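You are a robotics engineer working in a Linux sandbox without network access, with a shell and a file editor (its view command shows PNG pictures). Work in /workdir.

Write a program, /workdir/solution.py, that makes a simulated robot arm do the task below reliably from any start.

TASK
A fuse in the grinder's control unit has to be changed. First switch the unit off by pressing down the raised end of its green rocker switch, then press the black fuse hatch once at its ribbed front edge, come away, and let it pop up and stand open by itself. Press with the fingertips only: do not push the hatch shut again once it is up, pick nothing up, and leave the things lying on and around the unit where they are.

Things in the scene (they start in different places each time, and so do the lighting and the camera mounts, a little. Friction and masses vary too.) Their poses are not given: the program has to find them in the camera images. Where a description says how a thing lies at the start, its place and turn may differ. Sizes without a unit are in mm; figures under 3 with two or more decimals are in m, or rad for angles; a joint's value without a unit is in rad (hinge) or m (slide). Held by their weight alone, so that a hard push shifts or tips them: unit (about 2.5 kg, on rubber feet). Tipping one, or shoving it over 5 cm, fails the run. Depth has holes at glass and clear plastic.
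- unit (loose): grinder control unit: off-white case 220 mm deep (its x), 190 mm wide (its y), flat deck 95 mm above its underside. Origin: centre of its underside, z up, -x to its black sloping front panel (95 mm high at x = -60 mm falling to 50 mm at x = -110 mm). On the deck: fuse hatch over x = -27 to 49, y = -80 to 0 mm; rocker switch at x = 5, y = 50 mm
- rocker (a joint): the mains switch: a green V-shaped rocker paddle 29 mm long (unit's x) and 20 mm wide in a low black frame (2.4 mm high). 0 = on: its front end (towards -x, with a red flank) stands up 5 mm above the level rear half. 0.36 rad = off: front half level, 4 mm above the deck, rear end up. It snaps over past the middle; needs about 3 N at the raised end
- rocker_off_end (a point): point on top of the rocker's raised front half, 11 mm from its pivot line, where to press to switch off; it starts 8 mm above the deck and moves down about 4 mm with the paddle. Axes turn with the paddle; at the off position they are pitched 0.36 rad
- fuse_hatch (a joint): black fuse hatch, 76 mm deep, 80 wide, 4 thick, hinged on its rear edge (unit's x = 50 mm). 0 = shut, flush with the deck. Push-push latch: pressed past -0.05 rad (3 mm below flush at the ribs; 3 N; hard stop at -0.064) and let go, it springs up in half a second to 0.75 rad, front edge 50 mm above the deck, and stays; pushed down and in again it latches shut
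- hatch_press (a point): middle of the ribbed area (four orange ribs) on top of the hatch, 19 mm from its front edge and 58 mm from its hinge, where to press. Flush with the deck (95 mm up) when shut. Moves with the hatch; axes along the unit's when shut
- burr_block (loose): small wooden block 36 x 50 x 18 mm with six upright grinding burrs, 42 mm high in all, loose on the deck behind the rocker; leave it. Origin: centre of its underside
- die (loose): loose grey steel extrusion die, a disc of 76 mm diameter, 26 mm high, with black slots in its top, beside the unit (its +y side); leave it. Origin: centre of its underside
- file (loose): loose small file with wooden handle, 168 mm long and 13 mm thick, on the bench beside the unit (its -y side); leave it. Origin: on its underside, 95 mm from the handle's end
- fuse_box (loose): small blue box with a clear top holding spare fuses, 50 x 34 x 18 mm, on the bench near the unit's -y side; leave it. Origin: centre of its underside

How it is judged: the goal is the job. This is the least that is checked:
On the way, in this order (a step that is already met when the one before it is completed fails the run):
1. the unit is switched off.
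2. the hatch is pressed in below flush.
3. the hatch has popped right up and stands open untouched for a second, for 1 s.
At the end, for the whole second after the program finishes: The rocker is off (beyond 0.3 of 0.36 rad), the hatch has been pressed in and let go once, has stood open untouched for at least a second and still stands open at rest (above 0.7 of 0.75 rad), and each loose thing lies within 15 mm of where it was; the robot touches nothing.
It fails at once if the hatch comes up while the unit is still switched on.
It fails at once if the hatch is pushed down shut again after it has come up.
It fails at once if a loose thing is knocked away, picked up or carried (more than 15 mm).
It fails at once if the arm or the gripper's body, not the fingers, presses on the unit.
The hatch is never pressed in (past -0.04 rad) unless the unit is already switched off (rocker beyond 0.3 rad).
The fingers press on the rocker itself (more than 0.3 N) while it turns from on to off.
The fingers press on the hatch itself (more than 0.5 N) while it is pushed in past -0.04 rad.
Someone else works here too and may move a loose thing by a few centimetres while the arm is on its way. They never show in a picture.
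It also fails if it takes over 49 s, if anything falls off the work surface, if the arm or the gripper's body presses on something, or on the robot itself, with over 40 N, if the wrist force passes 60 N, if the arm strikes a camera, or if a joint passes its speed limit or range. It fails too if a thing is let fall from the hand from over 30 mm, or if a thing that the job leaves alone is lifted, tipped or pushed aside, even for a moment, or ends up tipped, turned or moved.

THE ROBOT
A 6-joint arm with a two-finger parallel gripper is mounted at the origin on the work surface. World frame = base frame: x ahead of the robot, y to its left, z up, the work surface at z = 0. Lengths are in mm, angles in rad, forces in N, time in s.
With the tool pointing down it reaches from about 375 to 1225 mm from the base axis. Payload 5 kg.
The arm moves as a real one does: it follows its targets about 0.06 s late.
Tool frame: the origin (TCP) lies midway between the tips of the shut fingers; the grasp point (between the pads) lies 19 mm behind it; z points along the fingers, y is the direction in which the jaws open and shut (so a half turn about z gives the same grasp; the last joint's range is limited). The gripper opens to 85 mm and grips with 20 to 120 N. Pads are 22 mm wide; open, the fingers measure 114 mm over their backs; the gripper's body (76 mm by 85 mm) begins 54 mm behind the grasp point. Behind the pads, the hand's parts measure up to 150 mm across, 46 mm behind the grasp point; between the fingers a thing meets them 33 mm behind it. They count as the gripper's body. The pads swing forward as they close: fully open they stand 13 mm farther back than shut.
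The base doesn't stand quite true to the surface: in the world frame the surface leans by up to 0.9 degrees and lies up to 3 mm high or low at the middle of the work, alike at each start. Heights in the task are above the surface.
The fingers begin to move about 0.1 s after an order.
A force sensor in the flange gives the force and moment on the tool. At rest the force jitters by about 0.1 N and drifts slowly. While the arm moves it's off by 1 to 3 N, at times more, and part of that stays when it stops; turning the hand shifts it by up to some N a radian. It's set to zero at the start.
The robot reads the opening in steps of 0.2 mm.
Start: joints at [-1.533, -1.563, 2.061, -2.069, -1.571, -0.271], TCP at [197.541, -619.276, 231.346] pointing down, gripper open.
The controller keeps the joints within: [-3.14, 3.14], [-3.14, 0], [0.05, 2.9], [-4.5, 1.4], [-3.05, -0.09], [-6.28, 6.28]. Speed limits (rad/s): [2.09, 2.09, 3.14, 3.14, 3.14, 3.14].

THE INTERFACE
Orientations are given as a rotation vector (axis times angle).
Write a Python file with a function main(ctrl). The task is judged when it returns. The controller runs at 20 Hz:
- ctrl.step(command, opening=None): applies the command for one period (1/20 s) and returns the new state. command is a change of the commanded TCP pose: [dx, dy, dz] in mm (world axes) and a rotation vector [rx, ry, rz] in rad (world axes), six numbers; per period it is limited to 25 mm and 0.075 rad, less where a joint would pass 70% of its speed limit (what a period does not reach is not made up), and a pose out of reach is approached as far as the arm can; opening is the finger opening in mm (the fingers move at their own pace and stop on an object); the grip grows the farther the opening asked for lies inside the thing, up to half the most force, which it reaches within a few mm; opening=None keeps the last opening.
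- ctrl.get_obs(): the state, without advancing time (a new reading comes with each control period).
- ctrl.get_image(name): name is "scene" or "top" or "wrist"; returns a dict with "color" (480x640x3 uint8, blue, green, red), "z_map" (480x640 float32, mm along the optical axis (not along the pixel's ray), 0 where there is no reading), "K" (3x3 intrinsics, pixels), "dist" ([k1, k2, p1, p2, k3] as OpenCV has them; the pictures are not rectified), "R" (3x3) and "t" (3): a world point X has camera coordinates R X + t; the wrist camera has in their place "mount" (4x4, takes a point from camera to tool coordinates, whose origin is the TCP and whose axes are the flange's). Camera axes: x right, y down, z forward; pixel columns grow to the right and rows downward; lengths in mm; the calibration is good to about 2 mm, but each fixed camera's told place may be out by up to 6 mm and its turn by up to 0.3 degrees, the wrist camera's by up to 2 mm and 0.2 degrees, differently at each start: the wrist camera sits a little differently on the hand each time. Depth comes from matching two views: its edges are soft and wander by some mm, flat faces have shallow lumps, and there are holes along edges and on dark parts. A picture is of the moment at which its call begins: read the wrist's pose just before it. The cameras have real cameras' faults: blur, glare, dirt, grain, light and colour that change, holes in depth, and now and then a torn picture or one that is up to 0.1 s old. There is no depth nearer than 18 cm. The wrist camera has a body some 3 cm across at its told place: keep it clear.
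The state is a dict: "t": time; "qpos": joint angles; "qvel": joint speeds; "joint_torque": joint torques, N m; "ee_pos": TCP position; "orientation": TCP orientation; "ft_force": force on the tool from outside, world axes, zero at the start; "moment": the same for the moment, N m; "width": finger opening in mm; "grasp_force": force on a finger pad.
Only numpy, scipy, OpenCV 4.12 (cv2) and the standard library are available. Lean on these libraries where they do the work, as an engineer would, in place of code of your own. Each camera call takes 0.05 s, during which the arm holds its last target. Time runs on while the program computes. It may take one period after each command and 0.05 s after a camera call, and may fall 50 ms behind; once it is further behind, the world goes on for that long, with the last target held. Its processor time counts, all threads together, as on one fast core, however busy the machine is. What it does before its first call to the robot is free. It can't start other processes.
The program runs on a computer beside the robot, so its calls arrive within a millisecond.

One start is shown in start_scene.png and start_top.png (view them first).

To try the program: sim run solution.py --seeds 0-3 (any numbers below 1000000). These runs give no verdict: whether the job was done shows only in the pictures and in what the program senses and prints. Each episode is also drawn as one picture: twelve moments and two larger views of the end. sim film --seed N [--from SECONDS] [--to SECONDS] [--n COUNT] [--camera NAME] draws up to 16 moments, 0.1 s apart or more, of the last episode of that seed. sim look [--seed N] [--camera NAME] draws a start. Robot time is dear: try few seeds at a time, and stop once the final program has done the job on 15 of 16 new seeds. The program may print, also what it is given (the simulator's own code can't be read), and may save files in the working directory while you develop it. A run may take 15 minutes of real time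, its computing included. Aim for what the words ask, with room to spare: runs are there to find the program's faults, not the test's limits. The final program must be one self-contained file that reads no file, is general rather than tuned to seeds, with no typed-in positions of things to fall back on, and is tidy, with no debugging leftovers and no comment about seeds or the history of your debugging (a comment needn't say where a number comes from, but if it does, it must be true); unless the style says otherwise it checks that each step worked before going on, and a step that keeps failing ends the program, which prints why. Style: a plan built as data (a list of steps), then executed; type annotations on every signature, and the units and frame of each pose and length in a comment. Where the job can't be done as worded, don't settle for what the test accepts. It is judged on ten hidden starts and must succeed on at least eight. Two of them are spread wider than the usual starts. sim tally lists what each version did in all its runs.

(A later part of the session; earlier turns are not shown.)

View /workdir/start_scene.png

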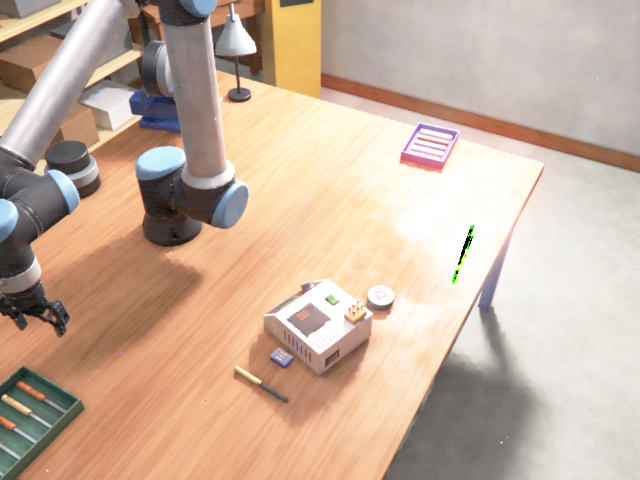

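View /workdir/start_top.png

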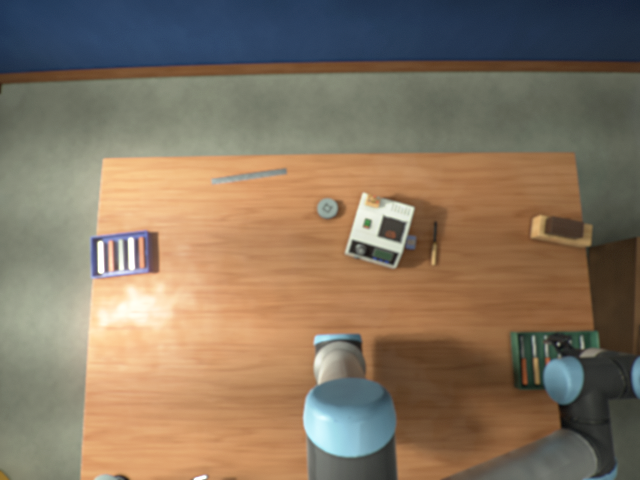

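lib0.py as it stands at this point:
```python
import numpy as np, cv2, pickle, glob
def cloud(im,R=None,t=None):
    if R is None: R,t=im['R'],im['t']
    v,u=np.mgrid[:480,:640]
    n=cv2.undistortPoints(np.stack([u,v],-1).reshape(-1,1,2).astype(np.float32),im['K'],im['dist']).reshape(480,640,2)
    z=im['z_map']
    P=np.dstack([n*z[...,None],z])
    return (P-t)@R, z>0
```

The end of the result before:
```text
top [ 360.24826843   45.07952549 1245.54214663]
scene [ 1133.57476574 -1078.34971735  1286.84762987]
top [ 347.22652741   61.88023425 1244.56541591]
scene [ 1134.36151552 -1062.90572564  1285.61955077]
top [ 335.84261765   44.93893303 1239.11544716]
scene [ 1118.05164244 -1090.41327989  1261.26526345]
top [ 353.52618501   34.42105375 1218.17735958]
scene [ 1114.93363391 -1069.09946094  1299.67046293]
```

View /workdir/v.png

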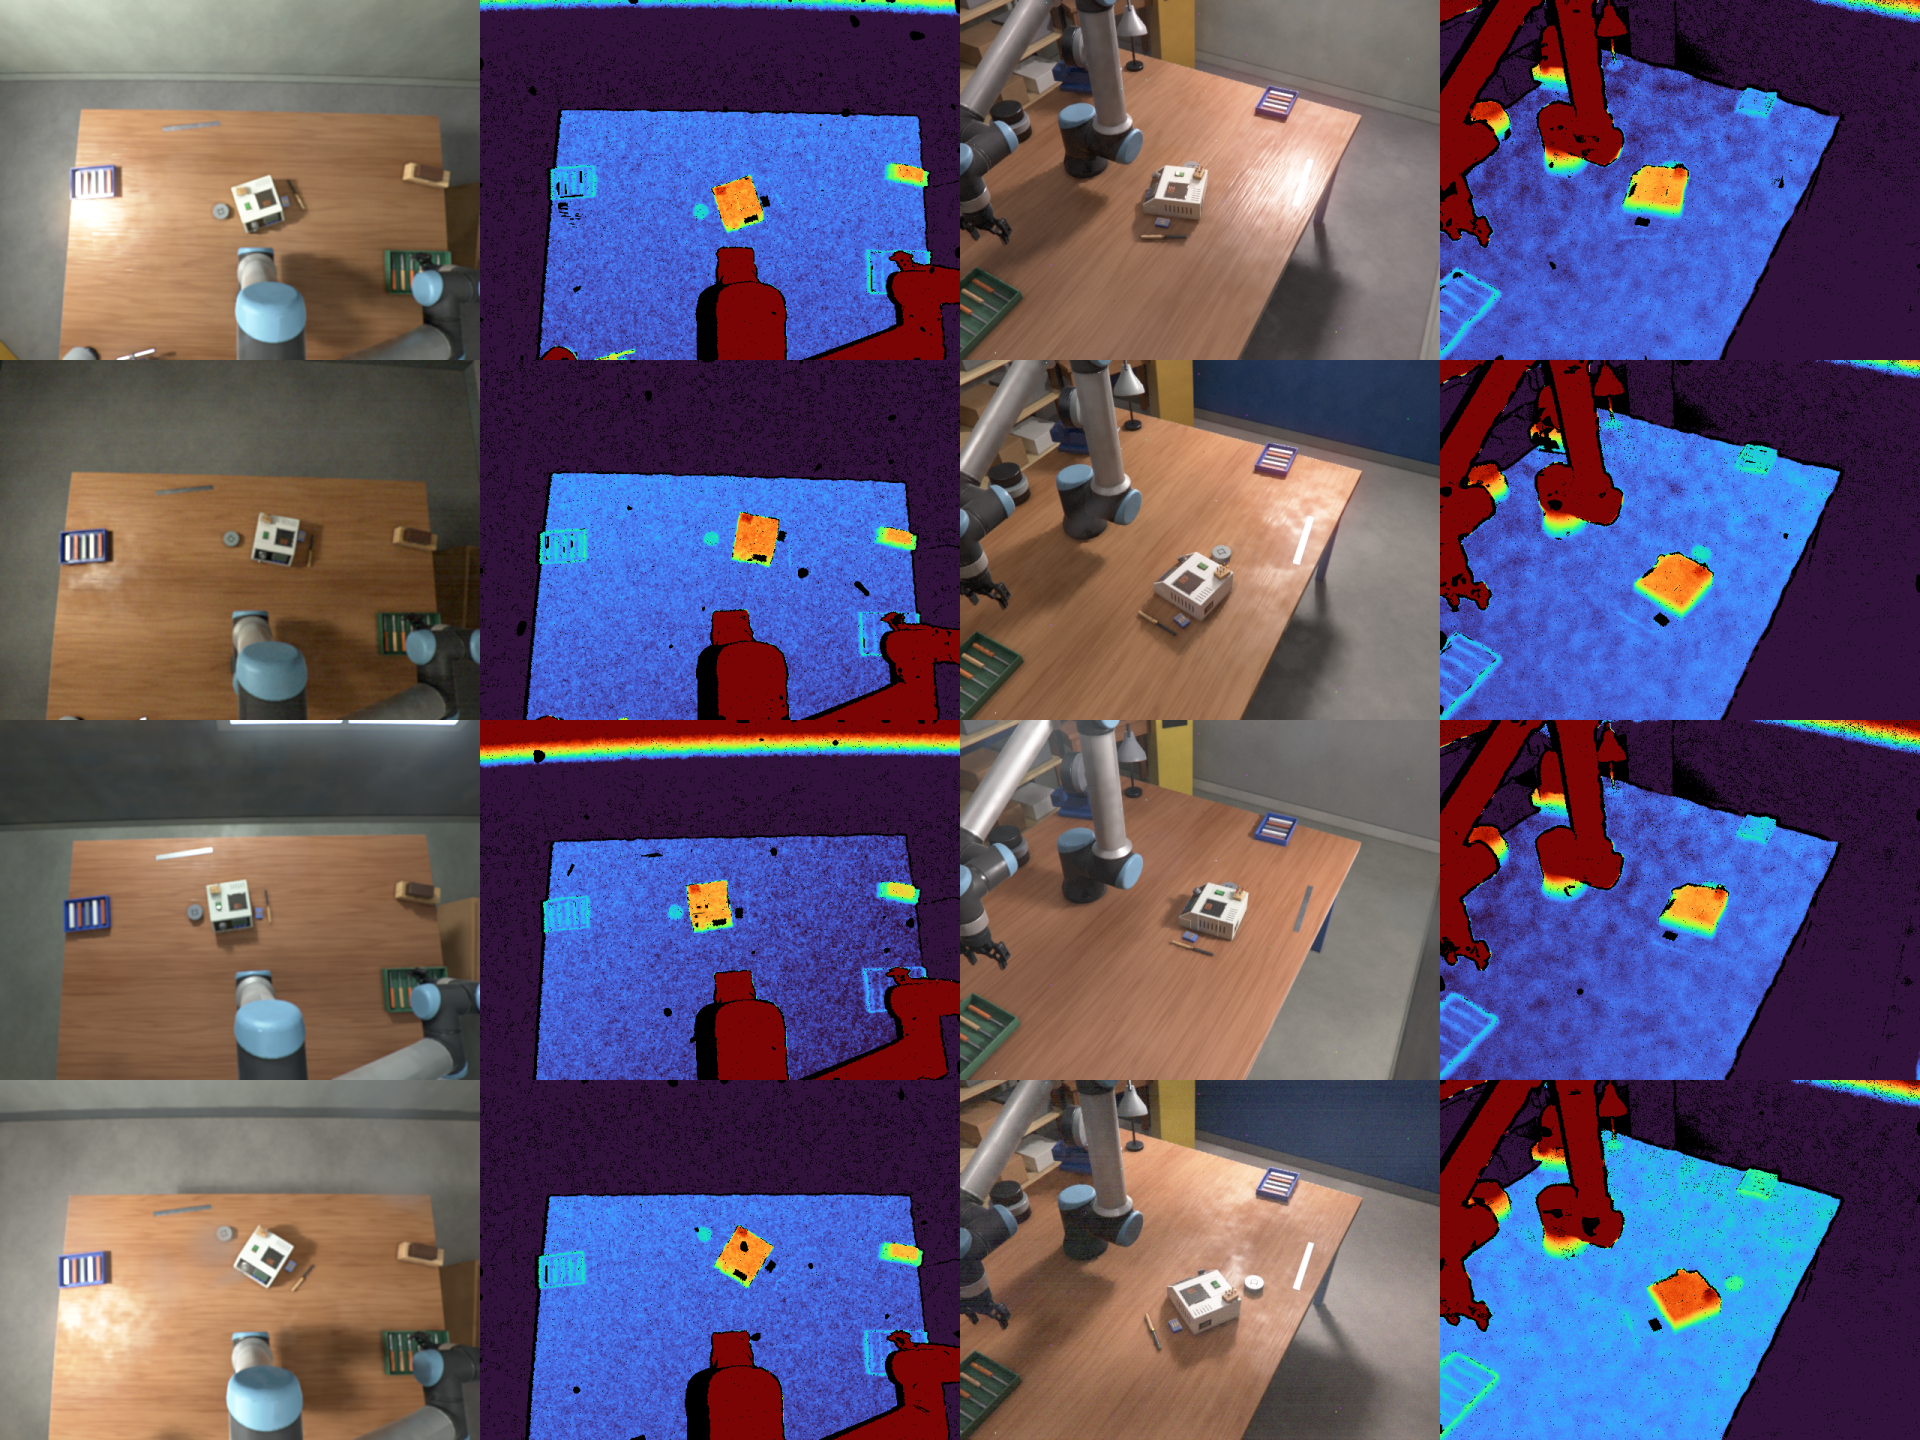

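```bash
cd /workdir; cat > probe1.py <<'E'
import numpy as np, pickle, time, os, cv2
from scipy.spatial.transform import Rotation as Rot
def cloud(im):
    R,t=im['R'],im['t']
    v,u=np.mgrid[:480,:640]
    n=cv2.undistortPoints(np.stack([u,v],-1).reshape(-1,1,2).astype(np.float32),im['K'],im['dist']).reshape(480,640,2)
    z=im['z_map']
    return (np.dstack([n*z[...,None],z])-t)@R, z>0
def main(ctrl):
    im=ctrl.get_image('top'); W,ok=cloud(im)
    m=(ok&(abs(W[...,2]-90)<30)&(abs(W[...,1])<450)&(W[...,0]>350)).astype(np.uint8)
    n,l,s,_=cv2.connectedComponentsWithStats(m); k=1+np.argmax(s[1:,4])
    (cx,cy),wh,a=cv2.minAreaRect(W[l==k][:,:2].astype(np.float32)); a=np.radians((a+45)%90-45)
    print(cx,cy,wh,a)
    o=ctrl.get_obs(); st=dict(p=o['ee_pos'].copy(),yaw=np.radians(-72.3))
    def go(p,yaw,T):
        N=int(T*20); p0,y0=st['p'],st['yaw']; s=np.linspace(0,1,N+1); s=np.diff(s*s*(3-2*s))
        for d in s: ctrl.step(np.r_[(p-p0)*d,0,0,(yaw-y0)*d],0)
        for _ in range(8): o=ctrl.step(np.zeros(6))
        st.update(p=p,yaw=yaw); print(o['t'],o['ee_pos']-p,o['qpos'],o['ft_force'],o['width'])
    ex=np.array([np.cos(a),np.sin(a),0]);ey=np.array([-np.sin(a),np.cos(a),0]);c=np.array([cx,cy,95]);ez=np.array([0,0,1.])
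    out=[]
    def snap():
        o=ctrl.get_obs(); out.append((o,ctrl.get_image('wrist')))
    go(c-30*ex+200*ez,a,3);snap()
    go(c-30*ex+100*ez,a,1);snap()
    go(c+30*ex+200*ez,a-np.pi,4);snap()
    go(c+30*ex+100*ez,a-np.pi,1);snap()
    go(c+30*ex+50*ey+70*ez,a-np.pi,1);snap()
    go(c-10*ex+50*ey+60*ez,a-np.pi,1);snap()
    pickle.dump(out,open(f'/workdir/data/p1_{int(cx)}.pkl','wb'))
E
sim run probe1.py --seeds 0-1; cat > v1.py <<'E'
from lib0 import *
for i,f in enumerate(sorted(glob.glob('data/p1*'))):
    d=pickle.load(open(f,'rb'))
    c=[im['color'] for o,im in d]
    cv2.imwrite(f'v{i}.png',np.vstack([np.hstack(c[:3]),np.hstack(c[3:])]))
E
python3 v1.py
```

View /workdir/v0.png

View /workdir/v1.png

```text
seed 0: ran (15.05 s)
  peaks (forces smoothed over 0.04 s; joint_speed as a share of its limit): {'wrist_N': 0.79, 'joint_speed': 0.37}
  printed:
    613.5557861328125 -57.52490234375 (194.57568359375, 227.26263427734375) -0.5638139062180677
    3.45 [-0.01699531  0.01632746 -0.01561769] [-0.36992212 -1.71910152  2.0813441  -1.93312089 -1.57085673  0.19402159] [-5.85691418 -1.10950508 -0.38932187] 0.0
    4.9 [ 0.0012743  -0.00757356 -0.01492483] [-0.36994777 -1.63195979  2.20154446 -2.14047715 -1.57086097  0.1940166 ] [-6.14990453 -0.82445798  0.11945249] 0.0
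    9.35 [-0.0029222  -0.00173538 -0.02854803] [-0.38860813 -1.62386447  1.9970984  -1.94392491 -1.57076533  3.3169361 ] [  2.30788212 -16.42894236  -0.3747212 ] 0.0
    10.8 [0.00175319 0.01496345 0.00511078] [-0.3885952  -1.540072    2.11135963 -2.14202613 -1.57073355  3.31692591] [  2.56058752 -15.94240149  -0.06609327] 0.0
    12.25 [-0.00988856  0.01690688 -0.02248657] [-0.31116853 -1.47020167  2.09924634 -2.19973421 -1.57073561  3.39434773] [  2.86150971 -16.2947844   -0.23410829] 0.0
    13.7 [-0.00600209  0.01664944 -0.01573891] [-0.29466697 -1.51393581  2.16945516 -2.22623235 -1.57073677  3.41086189] [  2.38882306 -16.41135315  -0.09539592] 0.0
seed 1: ran (15.05 s)
  peaks (forces smoothed over 0.04 s; joint_speed as a share of its limit): {'wrist_N': 1.4, 'joint_speed': 0.46}
  printed:
    1438.1744384765625 0.02008056640625 (898.9970703125, 28.378000259399414) -0.001139832946553914
    3.45 [-165.3380133   -84.60990636   -8.70076325] [-0.20805932 -0.40333861  0.12908935 -1.29664224 -1.57083067 -0.2067936 ] [ 1.76207462  7.09749771 -0.06901507] 0.0
    4.9 [-165.33924337  -84.61065034   -8.6794603 ] [-0.20806555 -0.48413778  0.46672965 -1.55349627 -1.57080757 -0.20680262] [1.91151154 6.87818421 0.23540047] 0.0
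    9.35 [-211.13477345  -81.74993082  -23.28211122] [-0.19795008 -0.34935155  0.05100288 -1.29611075 -1.59479622  2.94443242] [-9.04019792  2.93315149 -0.30817774] 0.0
    10.8 [-211.12502072  -81.73018868  -23.26870621] [-0.19793161 -0.4543417   0.43920073 -1.57935219 -1.59480241  2.94444833] [-8.96085503  3.13906512  0.12056971] 0.0
    12.25 [-211.13498064  -81.72607302  -23.28444165] [-0.1582617  -0.45971346  0.50211414 -1.63588029 -1.59570945  2.98410834] [-8.77966156  2.62274402  0.07148611] 0.0
    13.7 [-211.12613286  -81.72659083  -23.25936288] [-0.16347584 -0.57003429  0.73368548 -1.75729897 -1.59559726  2.97888429] [-8.63549266  3.187774    0.12820666] 0.0
seed 0 drawn, picture: /workdir/pics/film_6_0.png
seed 1 drawn, picture: /workdir/pics/film_6_1.png
2 run
```

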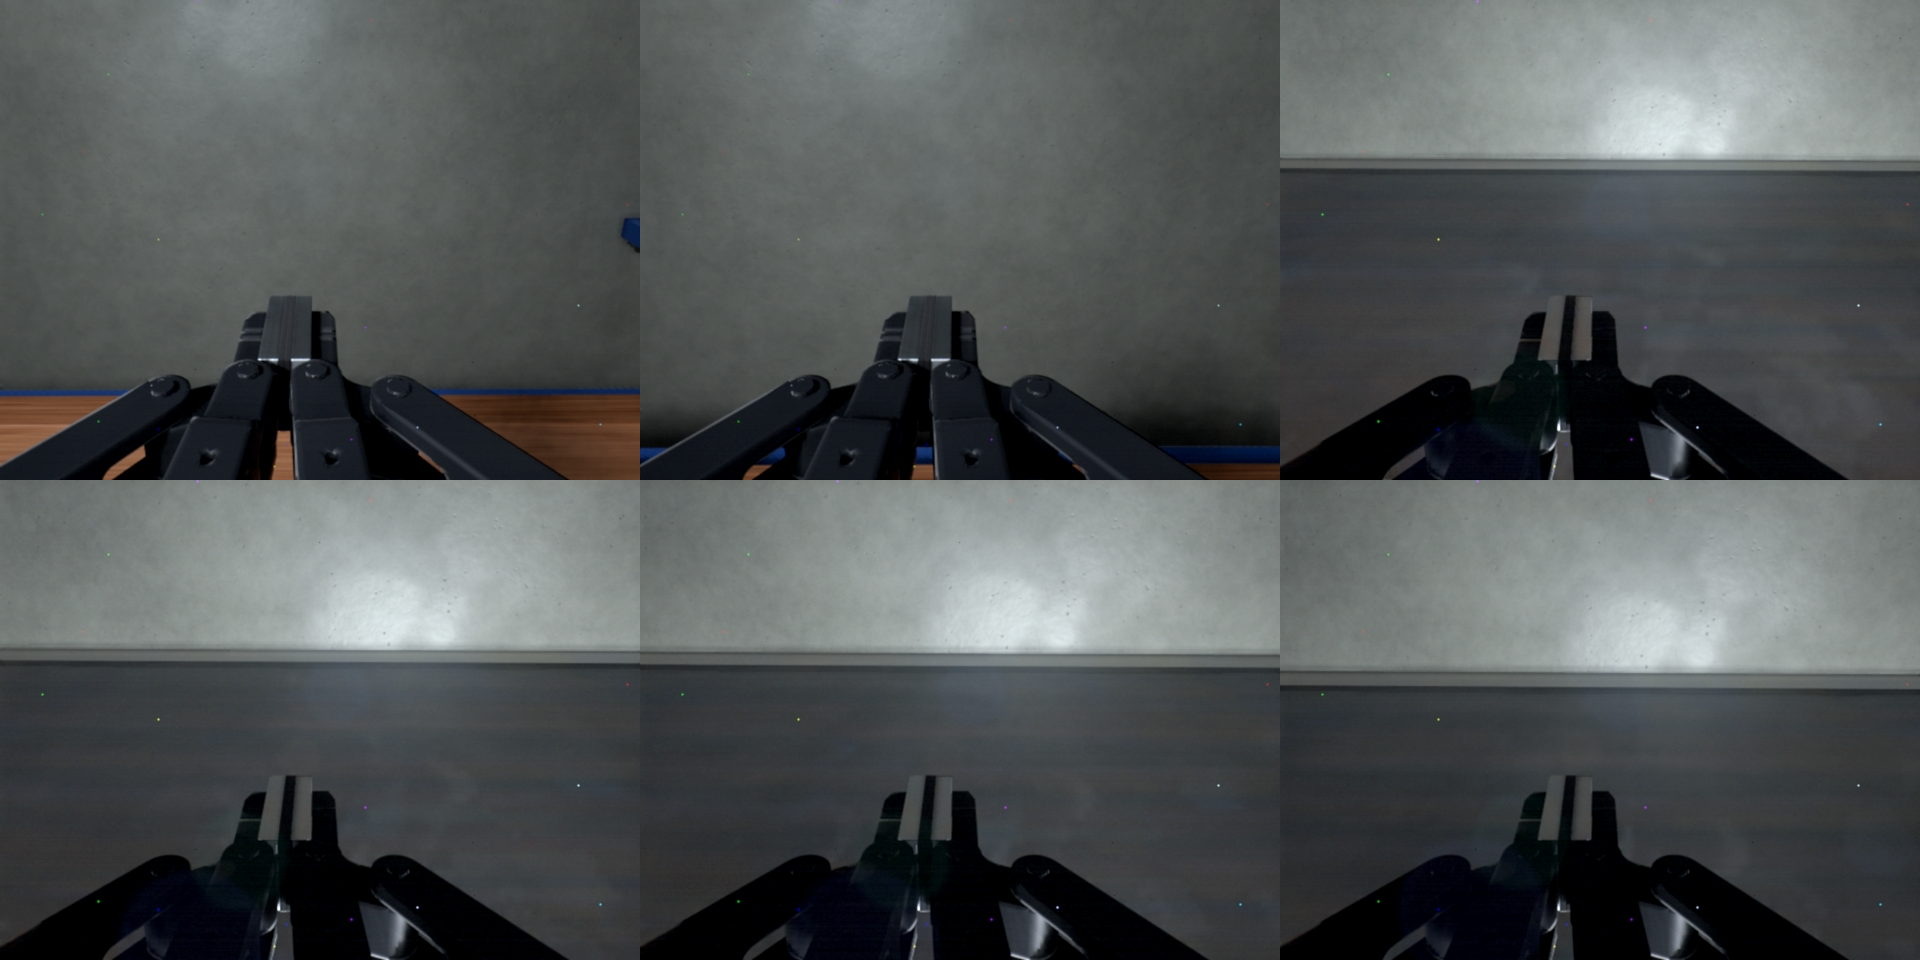

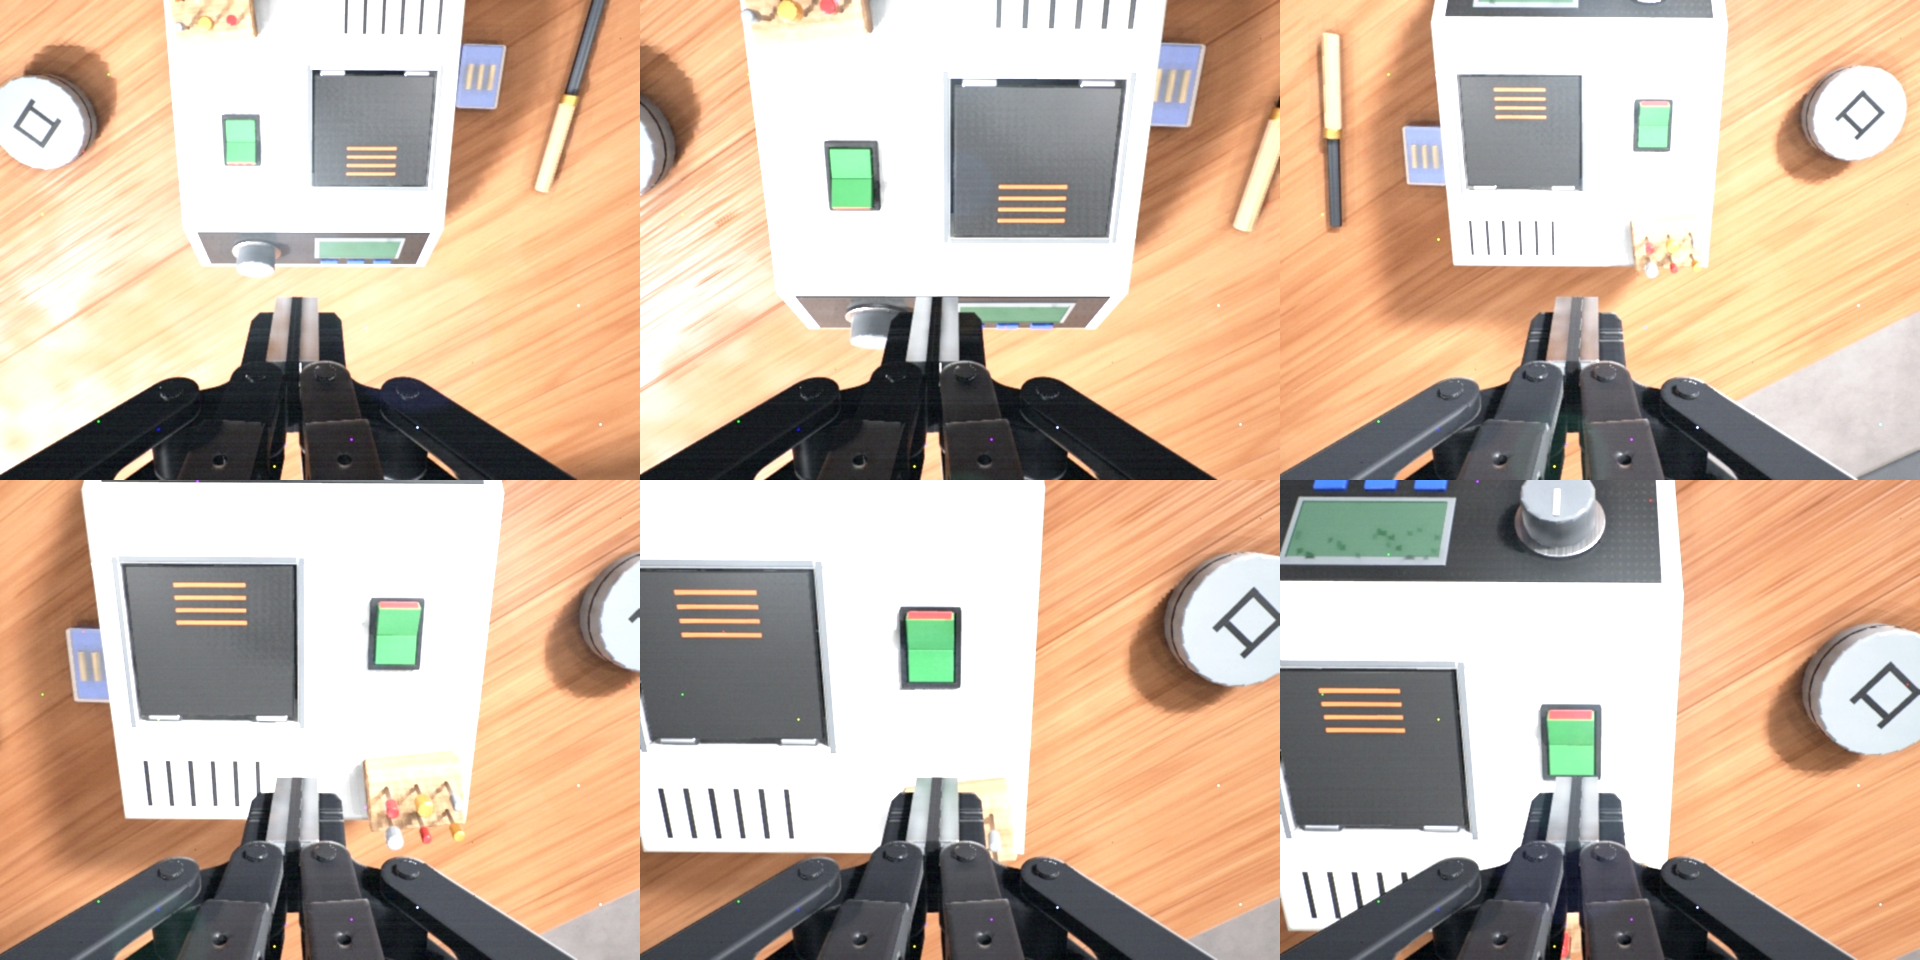

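```bash
cd /workdir; cat > v2.py <<'E'
from lib0 import *
from scipy.spatial.transform import Rotation as Rot
d=pickle.load(open('data/p1_613.pkl','rb'))
a=-0.5638;c=np.array([613.5,-57.5,95]);ex=np.array([np.cos(a),np.sin(a),0]);ey=np.array([-np.sin(a),np.cos(a),0])
A=[];B=[]
for o,im in d[1:5]:
    T=np.eye(4);T[:3,:3]=Rot.from_rotvec(o['orientation']).as_matrix();T[:3,3]=o['ee_pos']
    C=np.linalg.inv(T@im['mount']);R,t=C[:3,:3],C[:3,3]
    W,ok=cloud(im,R,t)
    L=np.dstack([(W-c)@ex,(W-c)@ey]); m=ok&(L[...,0]>-55)&(L[...,0]<55)&(abs(L[...,1])<85)&(abs(W[...,2]-95)<8)&(im['color'].min(2)>200)
    X=np.c_[L[m],np.ones(m.sum())];p=np.linalg.lstsq(X,W[m][:,2],rcond=None)[0];print(p,np.std(X@p-W[m][:,2]),m.sum())
    h=cv2.applyColorMap(np.clip((W[...,2]-85)/25*255,0,255).astype(np.uint8),cv2.COLORMAP_TURBO);h[~ok]=0
    B.append(cv2.resize(h,(480,360)))
    y,x=np.meshgrid(np.arange(120,-120,-.5),np.arange(120,-120,-.5))
    P=c+x[...,None]*ex+y[...,None]*ey;P[...,2]=p[0]*x+p[1]*y+p[2]
    q=(P@R.T+t)@im['K'].T;q=(q[...,:2]/q[...,2:]).astype(np.float32)
    r=cv2.remap(im['color'],q,None,cv2.INTER_LINEAR)
    for k in range(0,480,40): r[k,::4]=(255,0,0);r[::4,k]=(255,0,0)
    A.append(r)
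cv2.imwrite('v.png',np.vstack([np.hstack(A),np.hstack(B)]))
E
python3 v2.py
```

View /workdir/v.png

```text
[5.96065722e-03 8.79070317e-03 9.67617826e+01] 0.8211025172336532 45786
[7.43666734e-03 6.41212451e-03 9.64138821e+01] 1.04726742393973 24341
[7.82694136e-03 5.12872908e-03 9.65936410e+01] 0.8826843627584241 45213
[8.34146919e-03 4.44674935e-03 9.68555138e+01] 0.7610727751253233 55762
```

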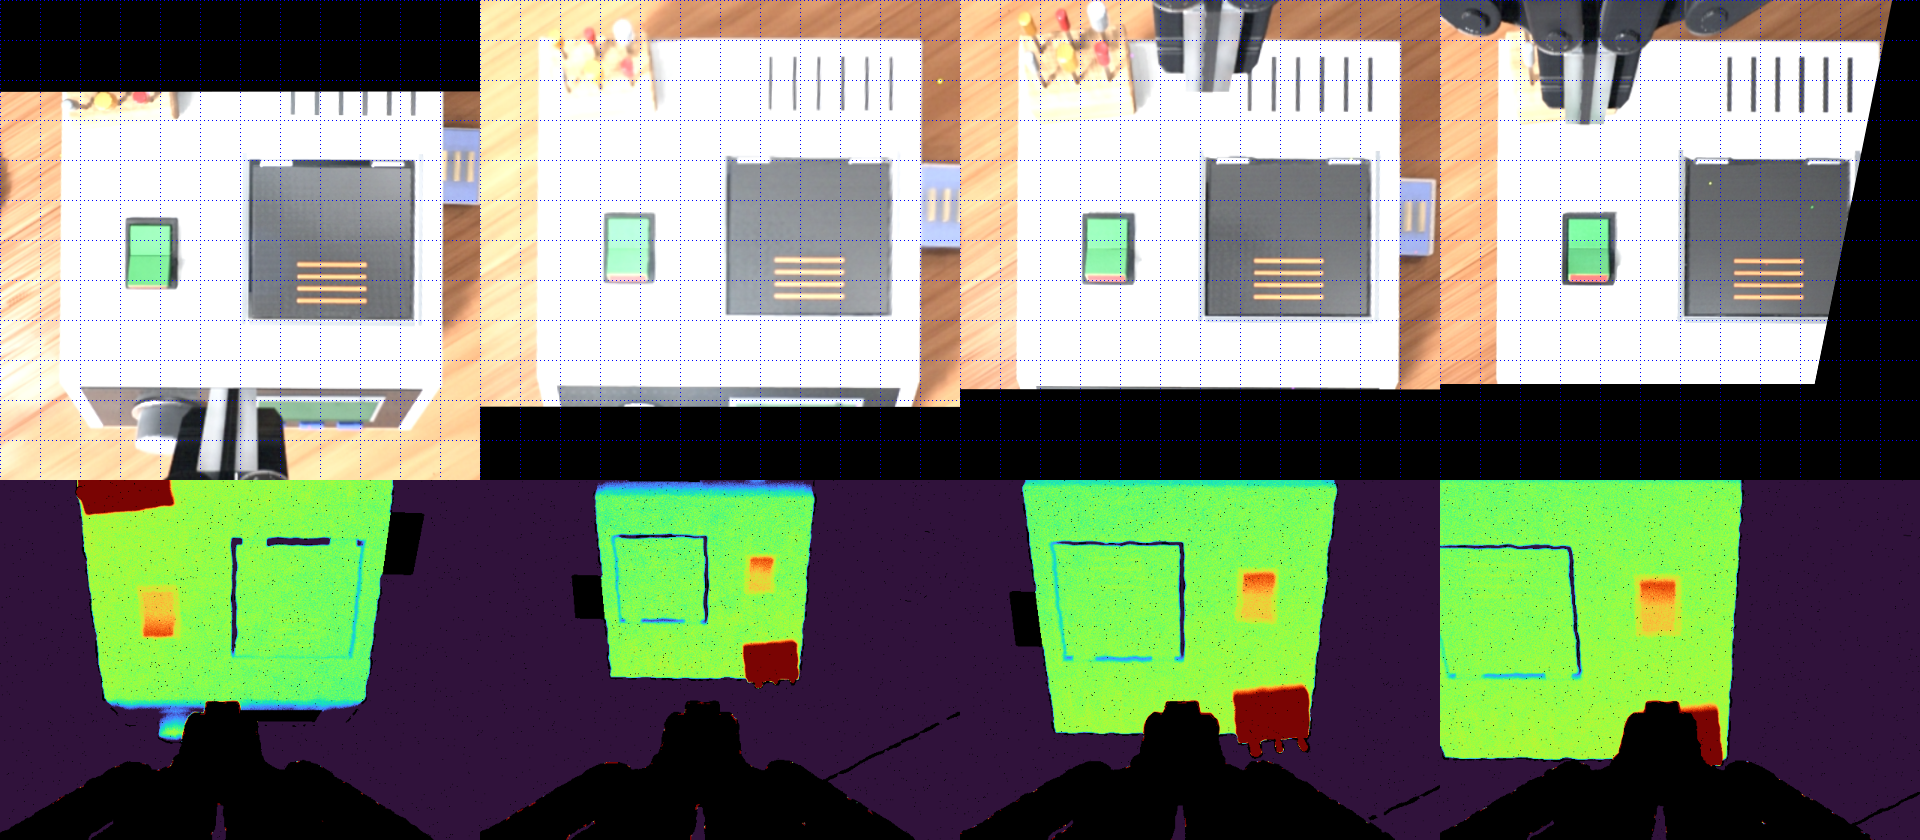

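```bash
cd /workdir; cat > solution.py <<'E'
"""Switch the grinder's control unit off, then pop its fuse hatch open.

Units: lengths in mm, angles in rad, forces in N, times in s.
Frames:
  world  the robot's base: x ahead, y to the left, z up.
  deck   the unit's own axes (-x to its front panel), with the origin lifted onto the deck,
         so that z is the height above the deck.
  tool   origin between the shut fingertips, z along the fingers, wrist camera on the +x side.

The hand points down throughout, fingers shut, with its camera on the unit's front side.
"""
from __future__ import annotations

from dataclasses import dataclass
from typing import Any, Callable

import cv2
import numpy as np
from scipy.spatial.transform import Rotation

PERIOD = 0.05  # s, one control period
UP = np.array([0.0, 0.0, 1.0])  # world direction

# The unit's shape. Patches are (x min, x max, y min, y max) in mm, deck frame.
Patch = tuple[float, float, float, float]
DECK_HEIGHT = 95.0  # mm above the work surface
BLOB_SIDES = (130.0, 280.0)  # mm, least and most side of the unit as a fixed camera sees it
PATTERN: Patch = (-68.0, 58.0, -92.0, 84.0)  # the part of the top that is matched in pictures
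DARK_PATCHES: tuple[Patch, ...] = (
    (-28.0, 50.0, -81.0, 1.0),  # hatch with the gap round it
    (-12.5, 22.5, 37.5, 62.5),  # rocker in its frame
    (-110.0, -60.0, -85.0, 85.0),  # front panel
)
LEVEL_DECK: Patch = (-50.0, 105.0, -88.0, 88.0)
ROCKER_FRONT: Patch = (-7.5, -2.0, 44.0, 56.0)
ROCKER_REAR: Patch = (12.0, 17.5, 44.0, 56.0)
HATCH_MIDDLE: Patch = (-20.0, 40.0, -70.0, -10.0)
HINGE_X = 50.0  # mm, deck frame

# Places of the fingertips: (x, y, z) in mm, deck frame.
SURVEY_POINT = np.array([10.0, 0.0, 190.0])  # the whole unit is in view
INSPECT_POINT = np.array([65.0, -10.0, 140.0])  # looks down on the open hatch and the rocker
HOVER_HEIGHT = 55.0  # mm above the deck, where the aim is checked before a press
VIEW_SHIFTS = np.array([[0.0, 0.0, 0.0], [15.0, -15.0, 15.0], [15.0, 15.0, 30.0]])  # mm, deck frame
PAD_HALF_WIDTH = 11.0  # mm along tool x
HAND_CLEARANCE = (18.0, 35.0)  # mm each way along deck x and y that the fingers need

# Motion.
TRAVEL_SPEED = 250.0  # mm/s, mean
TURN_SPEED = 0.7  # rad/s, mean
PRESS_SPEED = 4.0  # mm/s
PRESS_RUN_UP = 6.0  # mm above the expected touch, where the slow stroke begins
PRESS_FORCE = 9.0  # N; both controls yield at about 3 N, so this much means the end stop
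SETTLE_TIME = 0.3  # s, longer than the arm's lag and a picture's age together
STAND_TIME = 1.5  # s for which the hatch is watched standing open

# What counts as seen, and as done.
MIN_MATCH = 0.6  # correlation of a picture with the deck's pattern
AGREEMENT = 1.5  # mm between two pictures' results
AIM_TOLERANCE = 2.0  # mm between the fingertips and their mark, level
ROCKER_OFF_RISE = -1.2  # mm, front half above rear half: about +4 when on, -4 when off
HATCH_SHUT_ANGLE = 0.08  # rad
HATCH_OPEN_ANGLE = 0.65  # rad; it rests at 0.75, less an allowance for the depth camera


class StepError(Exception):
    """A step did not work; the message says why."""


@dataclass(frozen=True)
class Button:
    """Something on the deck to press. All lengths in mm, deck frame."""

    name: str
    x: float  # where the middle of the fingertips goes
    y: float
    touch_z: float  # where they first meet it
    lowest_z: float  # they never go below this, even if they feel nothing
    leave_z: float  # they withdraw straight up to this


# The fingertips are 22 mm long in x: centred on the rocker's raised edge, they stay in front of
# its pivot and so clear of the rear half as it rises.
ROCKER = Button("rocker", x=-9.0, y=50.0, touch_z=9.0, lowest_z=0.0, leave_z=HOVER_HEIGHT)
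HATCH = Button("hatch", x=-8.0, y=-40.0, touch_z=0.0, lowest_z=-9.0, leave_z=120.0)


# ---------------------------------------------------------------------------------- geometry


def pose(rotation: np.ndarray, origin: np.ndarray) -> np.ndarray:
    """4x4 pose from a 3x3 rotation and an origin (mm), both in the parent frame."""
    result = np.eye(4)
    result[:3, :3], result[:3, 3] = rotation, origin
    return result


def level_pose(x: float, y: float, z: float, yaw: float) -> np.ndarray:
    """4x4 pose at (x, y, z) mm in the parent frame, turned by yaw (rad) about its z."""
    return pose(Rotation.from_rotvec(yaw * UP).as_matrix(), np.array([x, y, z]))


def transform(frame: np.ndarray, points: np.ndarray) -> np.ndarray:
    """Points (..., 3) in mm, taken from `frame` (4x4 pose) to its parent frame."""
    return points @ frame[:3, :3].T + frame[:3, 3]


def yaw_of(frame: np.ndarray) -> float:
    """Heading (rad) of a 4x4 pose's x axis in its parent frame."""
    return float(np.arctan2(frame[1, 0], frame[0, 0]))


def wrap(angle: float) -> float:
    """The same angle (rad) between -pi and pi."""
    return (angle + np.pi) % (2 * np.pi) - np.pi


def inside(points: np.ndarray, patch: Patch) -> np.ndarray:
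    """Which points (..., 2 or 3) lie over the patch; both in mm, deck frame."""
    x, y = points[..., 0], points[..., 1]
    return (x >= patch[0]) & (x <= patch[1]) & (y >= patch[2]) & (y <= patch[3])


def level_grid(patch: Patch, cell: float) -> np.ndarray:
    """Points (rows, columns, 3) at z = 0 over a patch, `cell` mm apart; x runs along a row."""
    x, y = np.meshgrid(np.arange(patch[0], patch[1], cell), np.arange(patch[2], patch[3], cell))
    return np.dstack([x, y, np.zeros_like(x)])


# -------------------------------------------------------------------------------- perception


class View:
    """One picture, with the pose of the camera that took it."""

    def __init__(self, image: dict[str, Any], camera: np.ndarray, rows: int | None = None) -> None:
        """`camera`: 4x4 pose, world frame, mm. Only the first `rows` rows are used."""
        self.camera = camera
        self.intrinsics = np.asarray(image["K"], float)
        self.k1 = float(image["dist"][0])
        # The weakest colour channel is bright on the off-white case alone.
        self.whiteness = image["color"][:rows].min(axis=2).astype(np.float32)
        depth = image["z_map"][:rows:2, ::2]  # mm along the optical axis
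        v, u = np.mgrid[: depth.shape[0], : depth.shape[1]] * 2.0
        rays = cv2.undistortPoints(np.dstack([u, v]).reshape(-1, 1, 2), self.intrinsics, image["dist"])
        rays = np.dstack([rays.reshape(*depth.shape, 2), np.ones_like(depth)])
        self.has_depth = depth > 0
        self.cloud = transform(camera, rays * depth[..., None])  # mm, world frame

    def points_in(self, frame: np.ndarray) -> np.ndarray:
        """All depth points (n, 3) in mm in `frame` (4x4 pose, world frame)."""
        return transform(np.linalg.inv(frame), self.cloud[self.has_depth])

    def sample(self, points: np.ndarray) -> np.ndarray:
        """Whiteness at world points (rows, columns, 3) in mm; NaN where they are out of view."""
        local = transform(np.linalg.inv(self.camera), points)
        rays = local[..., :2] / local[..., 2:]
        rays *= 1 + self.k1 * (rays**2).sum(axis=-1, keepdims=True)
        pixels = (rays @ self.intrinsics[:2, :2].T + self.intrinsics[:2, 2]).astype(np.float32)
        return cv2.remap(self.whiteness, pixels, None, cv2.INTER_LINEAR, borderValue=float("nan"))


def deck_pattern(cell: float) -> np.ndarray:
    """The PATTERN patch as a picture of `cell` mm per pixel: 1 on the case, 0 on dark parts."""
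    grid = level_grid(PATTERN, cell)
    pattern = np.ones(grid.shape[:2], np.float32)
    for x0, x1, y0, y1 in DARK_PATCHES:
        in_x = np.minimum(grid[..., 0] - x0, x1 - grid[..., 0]) / cell + 0.5
        in_y = np.minimum(grid[..., 1] - y0, y1 - grid[..., 1]) / cell + 0.5
        pattern -= (np.clip(in_x, 0, 1) * np.clip(in_y, 0, 1)).astype(np.float32)
    return pattern


def search_deck(view: View, guess: np.ndarray, reach: float, turn: float) -> tuple[np.ndarray, float]:
    """Best deck pose (4x4, world frame, mm) within `reach` mm and `turn` rad of `guess`, and its match."""
    cell, yaw_step = 3.0, 0.07  # mm, rad
    pattern = deck_pattern(cell)
    grid = level_grid(tuple(np.add(PATTERN, (-reach, reach, -reach, reach))), cell)
    best, best_match = guess, -1.0
    for yaw in np.linspace(-turn, turn, 2 * round(turn / yaw_step) + 1):
        turned = guess @ level_pose(0.0, 0.0, 0.0, yaw)
        picture = view.sample(transform(turned, grid))
        seen = np.isfinite(picture)
        if not seen.any():
            continue
        picture[~seen] = picture[seen].mean()
        _, match, _, (column, row) = cv2.minMaxLoc(cv2.matchTemplate(picture, pattern, cv2.TM_CCOEFF_NORMED))
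        if match > best_match:
            best, best_match = turned @ level_pose(column * cell - reach, row * cell - reach, 0.0, 0.0), match
    return best, best_match


def align_deck(view: View, guess: np.ndarray) -> np.ndarray:
    """Deck pose (4x4, world frame, mm) refined in its own plane from a guess a few mm out."""
    cell = 1.0  # mm
    grid = level_grid(PATTERN, cell)
    picture = view.sample(transform(guess, grid))
    seen = cv2.erode(np.isfinite(picture).astype(np.uint8), np.ones((7, 7), np.uint8))
    stop = (cv2.TERM_CRITERIA_COUNT | cv2.TERM_CRITERIA_EPS, 40, 1e-5)
    try:
        match, warp = cv2.findTransformECC(
            deck_pattern(cell), np.nan_to_num(picture), np.eye(2, 3, dtype=np.float32),
            cv2.MOTION_EUCLIDEAN, stop, seen, 5)
    except cv2.error as error:
        raise StepError("the deck's pattern is not in the wrist picture") from error
    if match < MIN_MATCH:
        raise StepError(f"the wrist picture matches the deck poorly ({match:.2f})")
    corner = grid[0, 0, :2]  # mm, deck frame
    x, y = corner + cell * warp[:, 2] - warp[:, :2] @ corner
    return guess @ level_pose(x, y, 0.0, yaw_of(warp))


def seat_deck(view: View, guess: np.ndarray) -> np.ndarray:
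    """`guess` (4x4, world frame, mm) lifted and tilted onto the plane of the deck's depth points."""
    points = view.points_in(guess)
    points = points[inside(points, LEVEL_DECK) & (np.abs(points[:, 2]) < 30.0)]
    if len(points) < 1000:
        raise StepError("too little depth on the deck")
    design = np.column_stack([points[:, :2], np.ones(len(points))])
    plane = np.array([0.0, 0.0, np.median(points[:, 2])])  # slopes in x and y, height in mm
    for band in (4.0, 2.5, 2.0):  # mm
        near = np.abs(design @ plane - points[:, 2]) < band
        plane = np.linalg.lstsq(design[near], points[near, 2], rcond=None)[0]
    tilt = Rotation.from_rotvec([plane[1], -plane[0], 0.0]).as_matrix()
    return guess @ pose(tilt, plane[2] * UP)


def deck_from_afar(view: View) -> np.ndarray:
    """Rough deck pose (4x4, world frame, mm): the plateau of the right size that bears its pattern."""
    radius = np.linalg.norm(view.cloud[..., :2], axis=-1)  # mm from the base axis
    raised = view.has_depth & (np.abs(view.cloud[..., 2] - DECK_HEIGHT) < 35.0) & (radius > 280.0) & (radius < 1300.0)
    count, labels, stats, _ = cv2.connectedComponentsWithStats(raised.astype(np.uint8))
    best, best_match = None, MIN_MATCH
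    for label in range(1, count):
        if stats[label, cv2.CC_STAT_AREA] < 150:
            continue
        points = view.cloud[labels == label]
        (x, y), sides, _ = cv2.minAreaRect(points[:, :2].astype(np.float32))
        if min(sides) < BLOB_SIDES[0] or max(sides) > BLOB_SIDES[1]:
            continue
        deck, match = search_deck(view, level_pose(x, y, np.median(points[:, 2]), 0.0), 48.0, np.pi)
        if match > best_match:
            best, best_match = deck, match
    if best is None:
        raise StepError("nothing of the unit's size and pattern is in the picture")
    return best


def deck_from_close(view: View, guess: np.ndarray) -> np.ndarray:
    """Exact deck pose (4x4, world frame, mm); the unit may have been moved some cm from `guess`."""
    rough, _ = search_deck(view, seat_deck(view, guess), 75.0, 0.42)
    return align_deck(view, seat_deck(view, rough))


def rocker_rise(points: np.ndarray) -> float:
    """Height (mm) of the rocker's front half above its rear half; points in mm, deck frame."""
    front, rear = (points[inside(points, half), 2] for half in (ROCKER_FRONT, ROCKER_REAR))
    if min(len(front), len(rear)) < 12:
        raise StepError("too little depth on the rocker")
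    return float(np.median(front) - np.median(rear))


def hatch_angle(points: np.ndarray) -> float:
    """The hatch's angle (rad, 0 = shut) about its hinge; points in mm, deck frame."""
    points = points[inside(points, HATCH_MIDDLE)]
    ahead, height = HINGE_X - points[:, 0], points[:, 2]  # mm from the hinge
    on_hatch = (np.hypot(ahead, height) > 30.0) & (np.hypot(ahead, height) < 72.0) & (height > -4.0)
    if on_hatch.sum() < 60:
        raise StepError("too little depth on the hatch")
    return float(np.median(np.arctan2(height, ahead)[on_hatch]))


def is_obstructed(points: np.ndarray, button: Button) -> bool:
    """Whether something stands where the fingers must go down; points in mm, deck frame."""
    near = np.all(np.abs(points[:, :2] - (button.x, button.y)) < HAND_CLEARANCE, axis=1)
    return bool(np.sum(near & (points[:, 2] > 14.0) & (points[:, 2] < HOVER_HEIGHT - 10.0)) > 60)


# ------------------------------------------------------------------------------------- robot


class Robot:
    """The arm, its force sensor and the cameras."""

    def __init__(self, ctrl: Any) -> None:
        self.ctrl = ctrl

    def tool(self) -> np.ndarray:
        """Measured tool pose (4x4, world frame, mm)."""
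        state = self.ctrl.get_obs()
        return pose(Rotation.from_rotvec(state["orientation"]).as_matrix(), state["ee_pos"])

    def step(self, shift: np.ndarray, turn: float = 0.0) -> float:
        """Shift (mm, world frame) and turn (rad about world z) for a period; the upward force in N."""
        return float(self.ctrl.step(np.concatenate([shift, turn * UP]), 0.0)["ft_force"][2])

    def wait(self, duration: float) -> float:
        """Hold still for `duration` s; the upward force (N) at the end of it."""
        forces = [self.step(np.zeros(3)) for _ in range(round(duration / PERIOD))]
        return float(np.mean(forces[-3:]))

    def glide(self, goal: np.ndarray, turn: float = 0.0) -> None:
        """Go smoothly to `goal` (mm, world frame), round the base, turning by `turn` rad; then settle."""
        start = self.tool()[:3, 3]
        duration = max(0.4, np.linalg.norm(goal - start) / TRAVEL_SPEED + 0.2, abs(turn) / TURN_SPEED)
        phase = np.linspace(0.0, 1.0, int(np.ceil(duration / PERIOD)) + 1)
        share = phase**2 * (3 - 2 * phase)
        first, last = complex(*start[:2]), complex(*goal[:2])
        radius = abs(first) + share * (abs(last) - abs(first))
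        bearing = np.angle(first) + share * np.angle(last / first)
        height = start[2] + share * (goal[2] - start[2])
        path = np.column_stack([radius * np.cos(bearing), radius * np.sin(bearing), height])
        for shift, part in zip(np.diff(path, axis=0), np.diff(share)):
            self.step(shift, turn * part)
        self.wait(SETTLE_TIME)

    def go_to(self, deck: np.ndarray, point: np.ndarray) -> None:
        """Put the fingertips at `point` (mm, deck frame); `deck` is a 4x4 pose, world frame."""
        goal = transform(deck, point)
        for _ in range(2):
            self.glide(goal, wrap(yaw_of(deck) + np.pi - yaw_of(self.tool())))
            miss = np.linalg.norm(self.tool()[:3, 3] - goal)
            if miss < 0.7:
                return
        raise StepError(f"the arm stops {miss:.0f} mm short of its goal")

    def push_down(self, stroke: float) -> float:
        """Go slowly down until PRESS_FORCE is felt, by `stroke` mm at most; the last force in N."""
        at_rest, force = self.wait(0.15), 0.0
        for _ in range(round(stroke / (PRESS_SPEED * PERIOD))):
            force = self.step(-PRESS_SPEED * PERIOD * UP) - at_rest
            if force > PRESS_FORCE:
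                break
        return force

    def fixed_view(self, name: str) -> View:
        """A picture from the fixed camera `name`."""
        image = self.ctrl.get_image(name)
        return View(image, np.linalg.inv(pose(image["R"], image["t"])))

    def wrist_view(self) -> View:
        """A picture from the wrist camera, cut off above the fingertips."""
        tool = self.tool()
        image = self.ctrl.get_image("wrist")
        tip = image["K"] @ transform(np.linalg.inv(image["mount"]), np.array([-PAD_HALF_WIDTH, 0.0, 0.0]))
        return View(image, tool @ image["mount"], int(tip[1] / tip[2]) - 12)


# --------------------------------------------------------------------------------------- job


class Job:
    """The actions and checks that the plan is made of, and what is known of the unit."""

    def __init__(self, robot: Robot) -> None:
        self.robot = robot
        self.deck = np.eye(4)  # world frame, mm; set by find_unit
        self.points = np.empty((0, 3))  # mm, deck frame: the latest depth points

    def find_unit(self) -> None:
        """Find the unit roughly with whichever fixed camera sees it."""
        try:
            self.deck = deck_from_afar(self.robot.fixed_view("top"))
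        except StepError:
            self.deck = deck_from_afar(self.robot.fixed_view("scene"))

    def locate(self) -> None:
        """Update the deck's pose and points from two wrist pictures that agree."""
        marks = np.array([[button.x, button.y, 0.0] for button in (ROCKER, HATCH)])  # mm, deck frame
        views = [self.robot.wrist_view() for _ in range(2)]
        first, second = (deck_from_close(view, self.deck) for view in views)
        if np.abs(transform(first, marks) - transform(second, marks)).max() > AGREEMENT:
            raise StepError("two wrist pictures disagree on where the unit is")
        self.deck = second
        self.points = np.vstack([views[0].points_in(first), views[1].points_in(second)])

    def look_from(self, point: np.ndarray, look: Callable[[], Any]) -> Any:
        """Result of `look` at `point` (mm, deck frame), or near it if the pictures there are bad."""
        for shift in VIEW_SHIFTS:
            self.robot.go_to(self.deck, point + shift)
            for _ in range(2):
                try:
                    return look()
                except StepError as error:
                    fault = error
        raise fault

    def survey(self) -> None:
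        """Go above the unit and locate it exactly."""
        self.look_from(SURVEY_POINT, self.locate)

    def aim_at(self, button: Button) -> None:
        """Hover over the button until a fresh look shows that the unit is still where it was."""
        hover = np.array([button.x, button.y, HOVER_HEIGHT])  # mm, deck frame
        for _ in range(4):
            before = transform(self.deck, hover)
            self.look_from(hover, self.locate)
            if np.linalg.norm((transform(self.deck, hover) - before)[:2]) < AIM_TOLERANCE:
                break
        else:
            raise StepError("the unit keeps moving")
        if is_obstructed(self.points, button):
            raise StepError(f"something is in the way of the {button.name}")

    def press(self, button: Button) -> None:
        """Press the button to its end stop and withdraw."""
        start_z = button.touch_z + PRESS_RUN_UP  # mm, deck frame
        self.robot.go_to(self.deck, np.array([button.x, button.y, start_z]))
        force = self.robot.push_down(start_z - button.lowest_z)
        tip = self.robot.tool()[:3, 3]  # mm, world frame
        depth = transform(np.linalg.inv(self.deck), tip)[2]  # mm, deck frame
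        self.robot.glide(tip + (button.leave_z - depth) * UP)
        print(f"  pressed the {button.name} with {force:.1f} N, down to {depth:+.1f} mm over the deck")

    def read_rocker(self) -> float:
        """Locate the unit afresh; height (mm) of the rocker's front half above its rear half."""
        self.locate()
        return rocker_rise(self.points)

    def read_hatch(self) -> float:
        """The hatch's angle (rad), from two wrist pictures that agree."""
        first, second = (hatch_angle(self.robot.wrist_view().points_in(self.deck)) for _ in range(2))
        if abs(first - second) > 0.05:
            raise StepError("the hatch is not at rest")
        return (first + second) / 2

    def switch_off(self) -> None:
        """Press the rocker's raised front end."""
        self.aim_at(ROCKER)
        self.press(ROCKER)

    def check_off(self) -> None:
        """The rocker's rear end must now be the raised one."""
        rise = self.look_from(np.array([ROCKER.x, ROCKER.y, HOVER_HEIGHT]), self.read_rocker)
        print(f"  the rocker's front half stands {rise:+.1f} mm above its rear half")
        if rise > ROCKER_OFF_RISE:
            raise StepError("the rocker is not off")

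    def release_hatch(self) -> None:
        """Press the hatch, unless it has come up already."""
        raised = self.robot.tool()[2, 3] - self.deck[2, 3] > HATCH.leave_z - 5.0
        if raised and self.look_from(INSPECT_POINT, self.read_hatch) > HATCH_SHUT_ANGLE:
            return
        self.aim_at(HATCH)
        self.press(HATCH)

    def check_open(self) -> None:
        """The hatch must stand right up, with the hand well clear of it."""
        angle = self.look_from(INSPECT_POINT, self.read_hatch)
        print(f"  the hatch stands at {angle:.2f} rad")
        if angle < HATCH_OPEN_ANGLE:
            raise StepError("the hatch is not open")

    def stand_by(self) -> None:
        """Leave the hatch alone for a while."""
        self.robot.wait(STAND_TIME)


@dataclass(frozen=True)
class Step:
    """One step of the plan. The action and the check raise StepError when they fail."""

    name: str
    action: Callable[[Job], None]
    check: Callable[[Job], None] | None = None  # None: the action checks its own result
    tries: int = 3


PLAN: list[Step] = [
    Step("find the unit", Job.find_unit, tries=5),
    Step("locate it from above", Job.survey),
    Step("switch it off", Job.switch_off, Job.check_off),
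    Step("release the hatch", Job.release_hatch, Job.check_open),
    Step("let the hatch stand", Job.stand_by, Job.check_open, tries=2),
]


def run_step(job: Job, step: Step) -> bool:
    """Try a step until it has worked; False if it keeps failing."""
    for attempt in range(1, step.tries + 1):
        print(f"{step.name} (try {attempt})")
        try:
            step.action(job)
            if step.check is not None:
                step.check(job)
            return True
        except StepError as error:
            print(f"  failed: {error}")
    return False


def main(ctrl: Any) -> None:
    """Carry out the plan, stopping at a step that keeps failing."""
    job = Job(Robot(ctrl))
    for step in PLAN:
        if not run_step(job, step):
            print(f"Stopped: could not {step.name}, for the reason above.")
            return
    print("Done: the unit is off and the hatch stands open.")
E
cat > rec.txt <<'E'

_main=main
def main(ctrl):
    import pickle,os,time
    log=dict(obs=[],img=[],decks=[])
    class C:
        def step(s,c,o=None):
            r=ctrl.step(c,o);log['obs'].append((np.array(c),r));return r
        def get_obs(s): return ctrl.get_obs()
        def get_image(s,n):
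            o=ctrl.get_obs();im=ctrl.get_image(n);log['img'].append((n,o,im));return im
    l0=Job.locate
    def loc(self):
        try: l0(self)
        except StepError as e: print('   locate:',e);raise
        log['decks'].append((len(log['img']),self.deck));print('   t=%.2f'%ctrl.get_obs()['t'],self.deck[:3,3].round(1),round(yaw_of(self.deck),3))
    Job.locate=loc
    try:_main(C())
    finally:
        k=int(log['decks'][0][1][0,3]*10) if log['decks'] else os.getpid()
        print('saved',k);pickle.dump(log,open(f'/workdir/data/r_{k}.pkl','wb'))
E
cat > off.py <<'E'
import pickle,glob,time,numpy as np
from solution import *
for f in sorted(glob.glob('data/p0*')):
    d=pickle.load(open(f,'rb'))
    for n in('top','scene'):
        t=time.time();im=d[n];v=View(im,np.linalg.inv(pose(im['R'],im['t'])))
        try:
            k=deck_from_afar(v);print(n,k[:3,3].round(),round(yaw_of(k),2),search_deck(v,k,6,.07)[1],search_deck(v,k@level_pose(0,0,0,np.pi),48,2.6)[1],time.time()-t)
        except StepError as e:print(n,e)
g=level_pose(650,-40,105,-.4)
for o,im in pickle.load(open('data/p1_613.pkl','rb'))[2:]:
    t=time.time();v=View(im,pose(Rotation.from_rotvec(o['orientation']).as_matrix(),o['ee_pos'])@im['mount'],284)
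    k=deck_from_close(v,g);P=v.points_in(k);print(k[:3,3].round(1),round(yaw_of(k),3),rocker_rise(P),hatch_angle(P),is_obstructed(P,ROCKER),time.time()-t)
im=d['wrist']
for s in(-11,11):
    tip=im["K"] @ transform(np.linalg.inv(im["mount"]), np.array([s, 0.0, 0.0]));print(tip/tip[2])
E
python3 off.py
```

```text
top [454.  -4.  95.] 0.35 0.9411839842796326 0.5784791707992554 0.41043519973754883
scene [453.  -1.  90.] 0.35 0.9174503684043884 0.6026791930198669 0.5640625953674316
top [ 597. -108.   98.] -0.14 0.924657940864563 0.5983842611312866 0.5866239070892334
scene [ 590. -104.   97.] -0.14 0.9356184601783752 0.5505005717277527 0.47031283378601074
top [556. 120.  91.] 0.14 0.8893319964408875 0.6347739696502686 0.5313899517059326
scene [561. 117.  91.] 0.14 0.9341704249382019 0.7516950368881226 0.7629196643829346
top [603. -54.  95.] -0.56 0.9171066880226135 0.6182565689086914 0.4345545768737793
scene [598. -53. 108.] -0.56 0.9241406321525574 0.5285399556159973 0.4482710361480713
[601.9 -55.   96.4] -0.558 4.07200210286657 0.0009297204824377612 False 0.14558696746826172
[603.3 -55.2  96.6] -0.576 3.6158415205683596 0.0013971852272131567 False 0.17031025886535645
[603.6 -54.7  96.8] -0.571 3.5527483131968864 0.0013066344151409128 False 0.1501634120941162
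[601.  -53.1  96.9] -0.562 4.268246667285361 -0.00022983688659857087 False 0.11403465270996094
[294.62597745 347.79049946   1.        ]
[293.65151522 288.49113719   1.        ]
```

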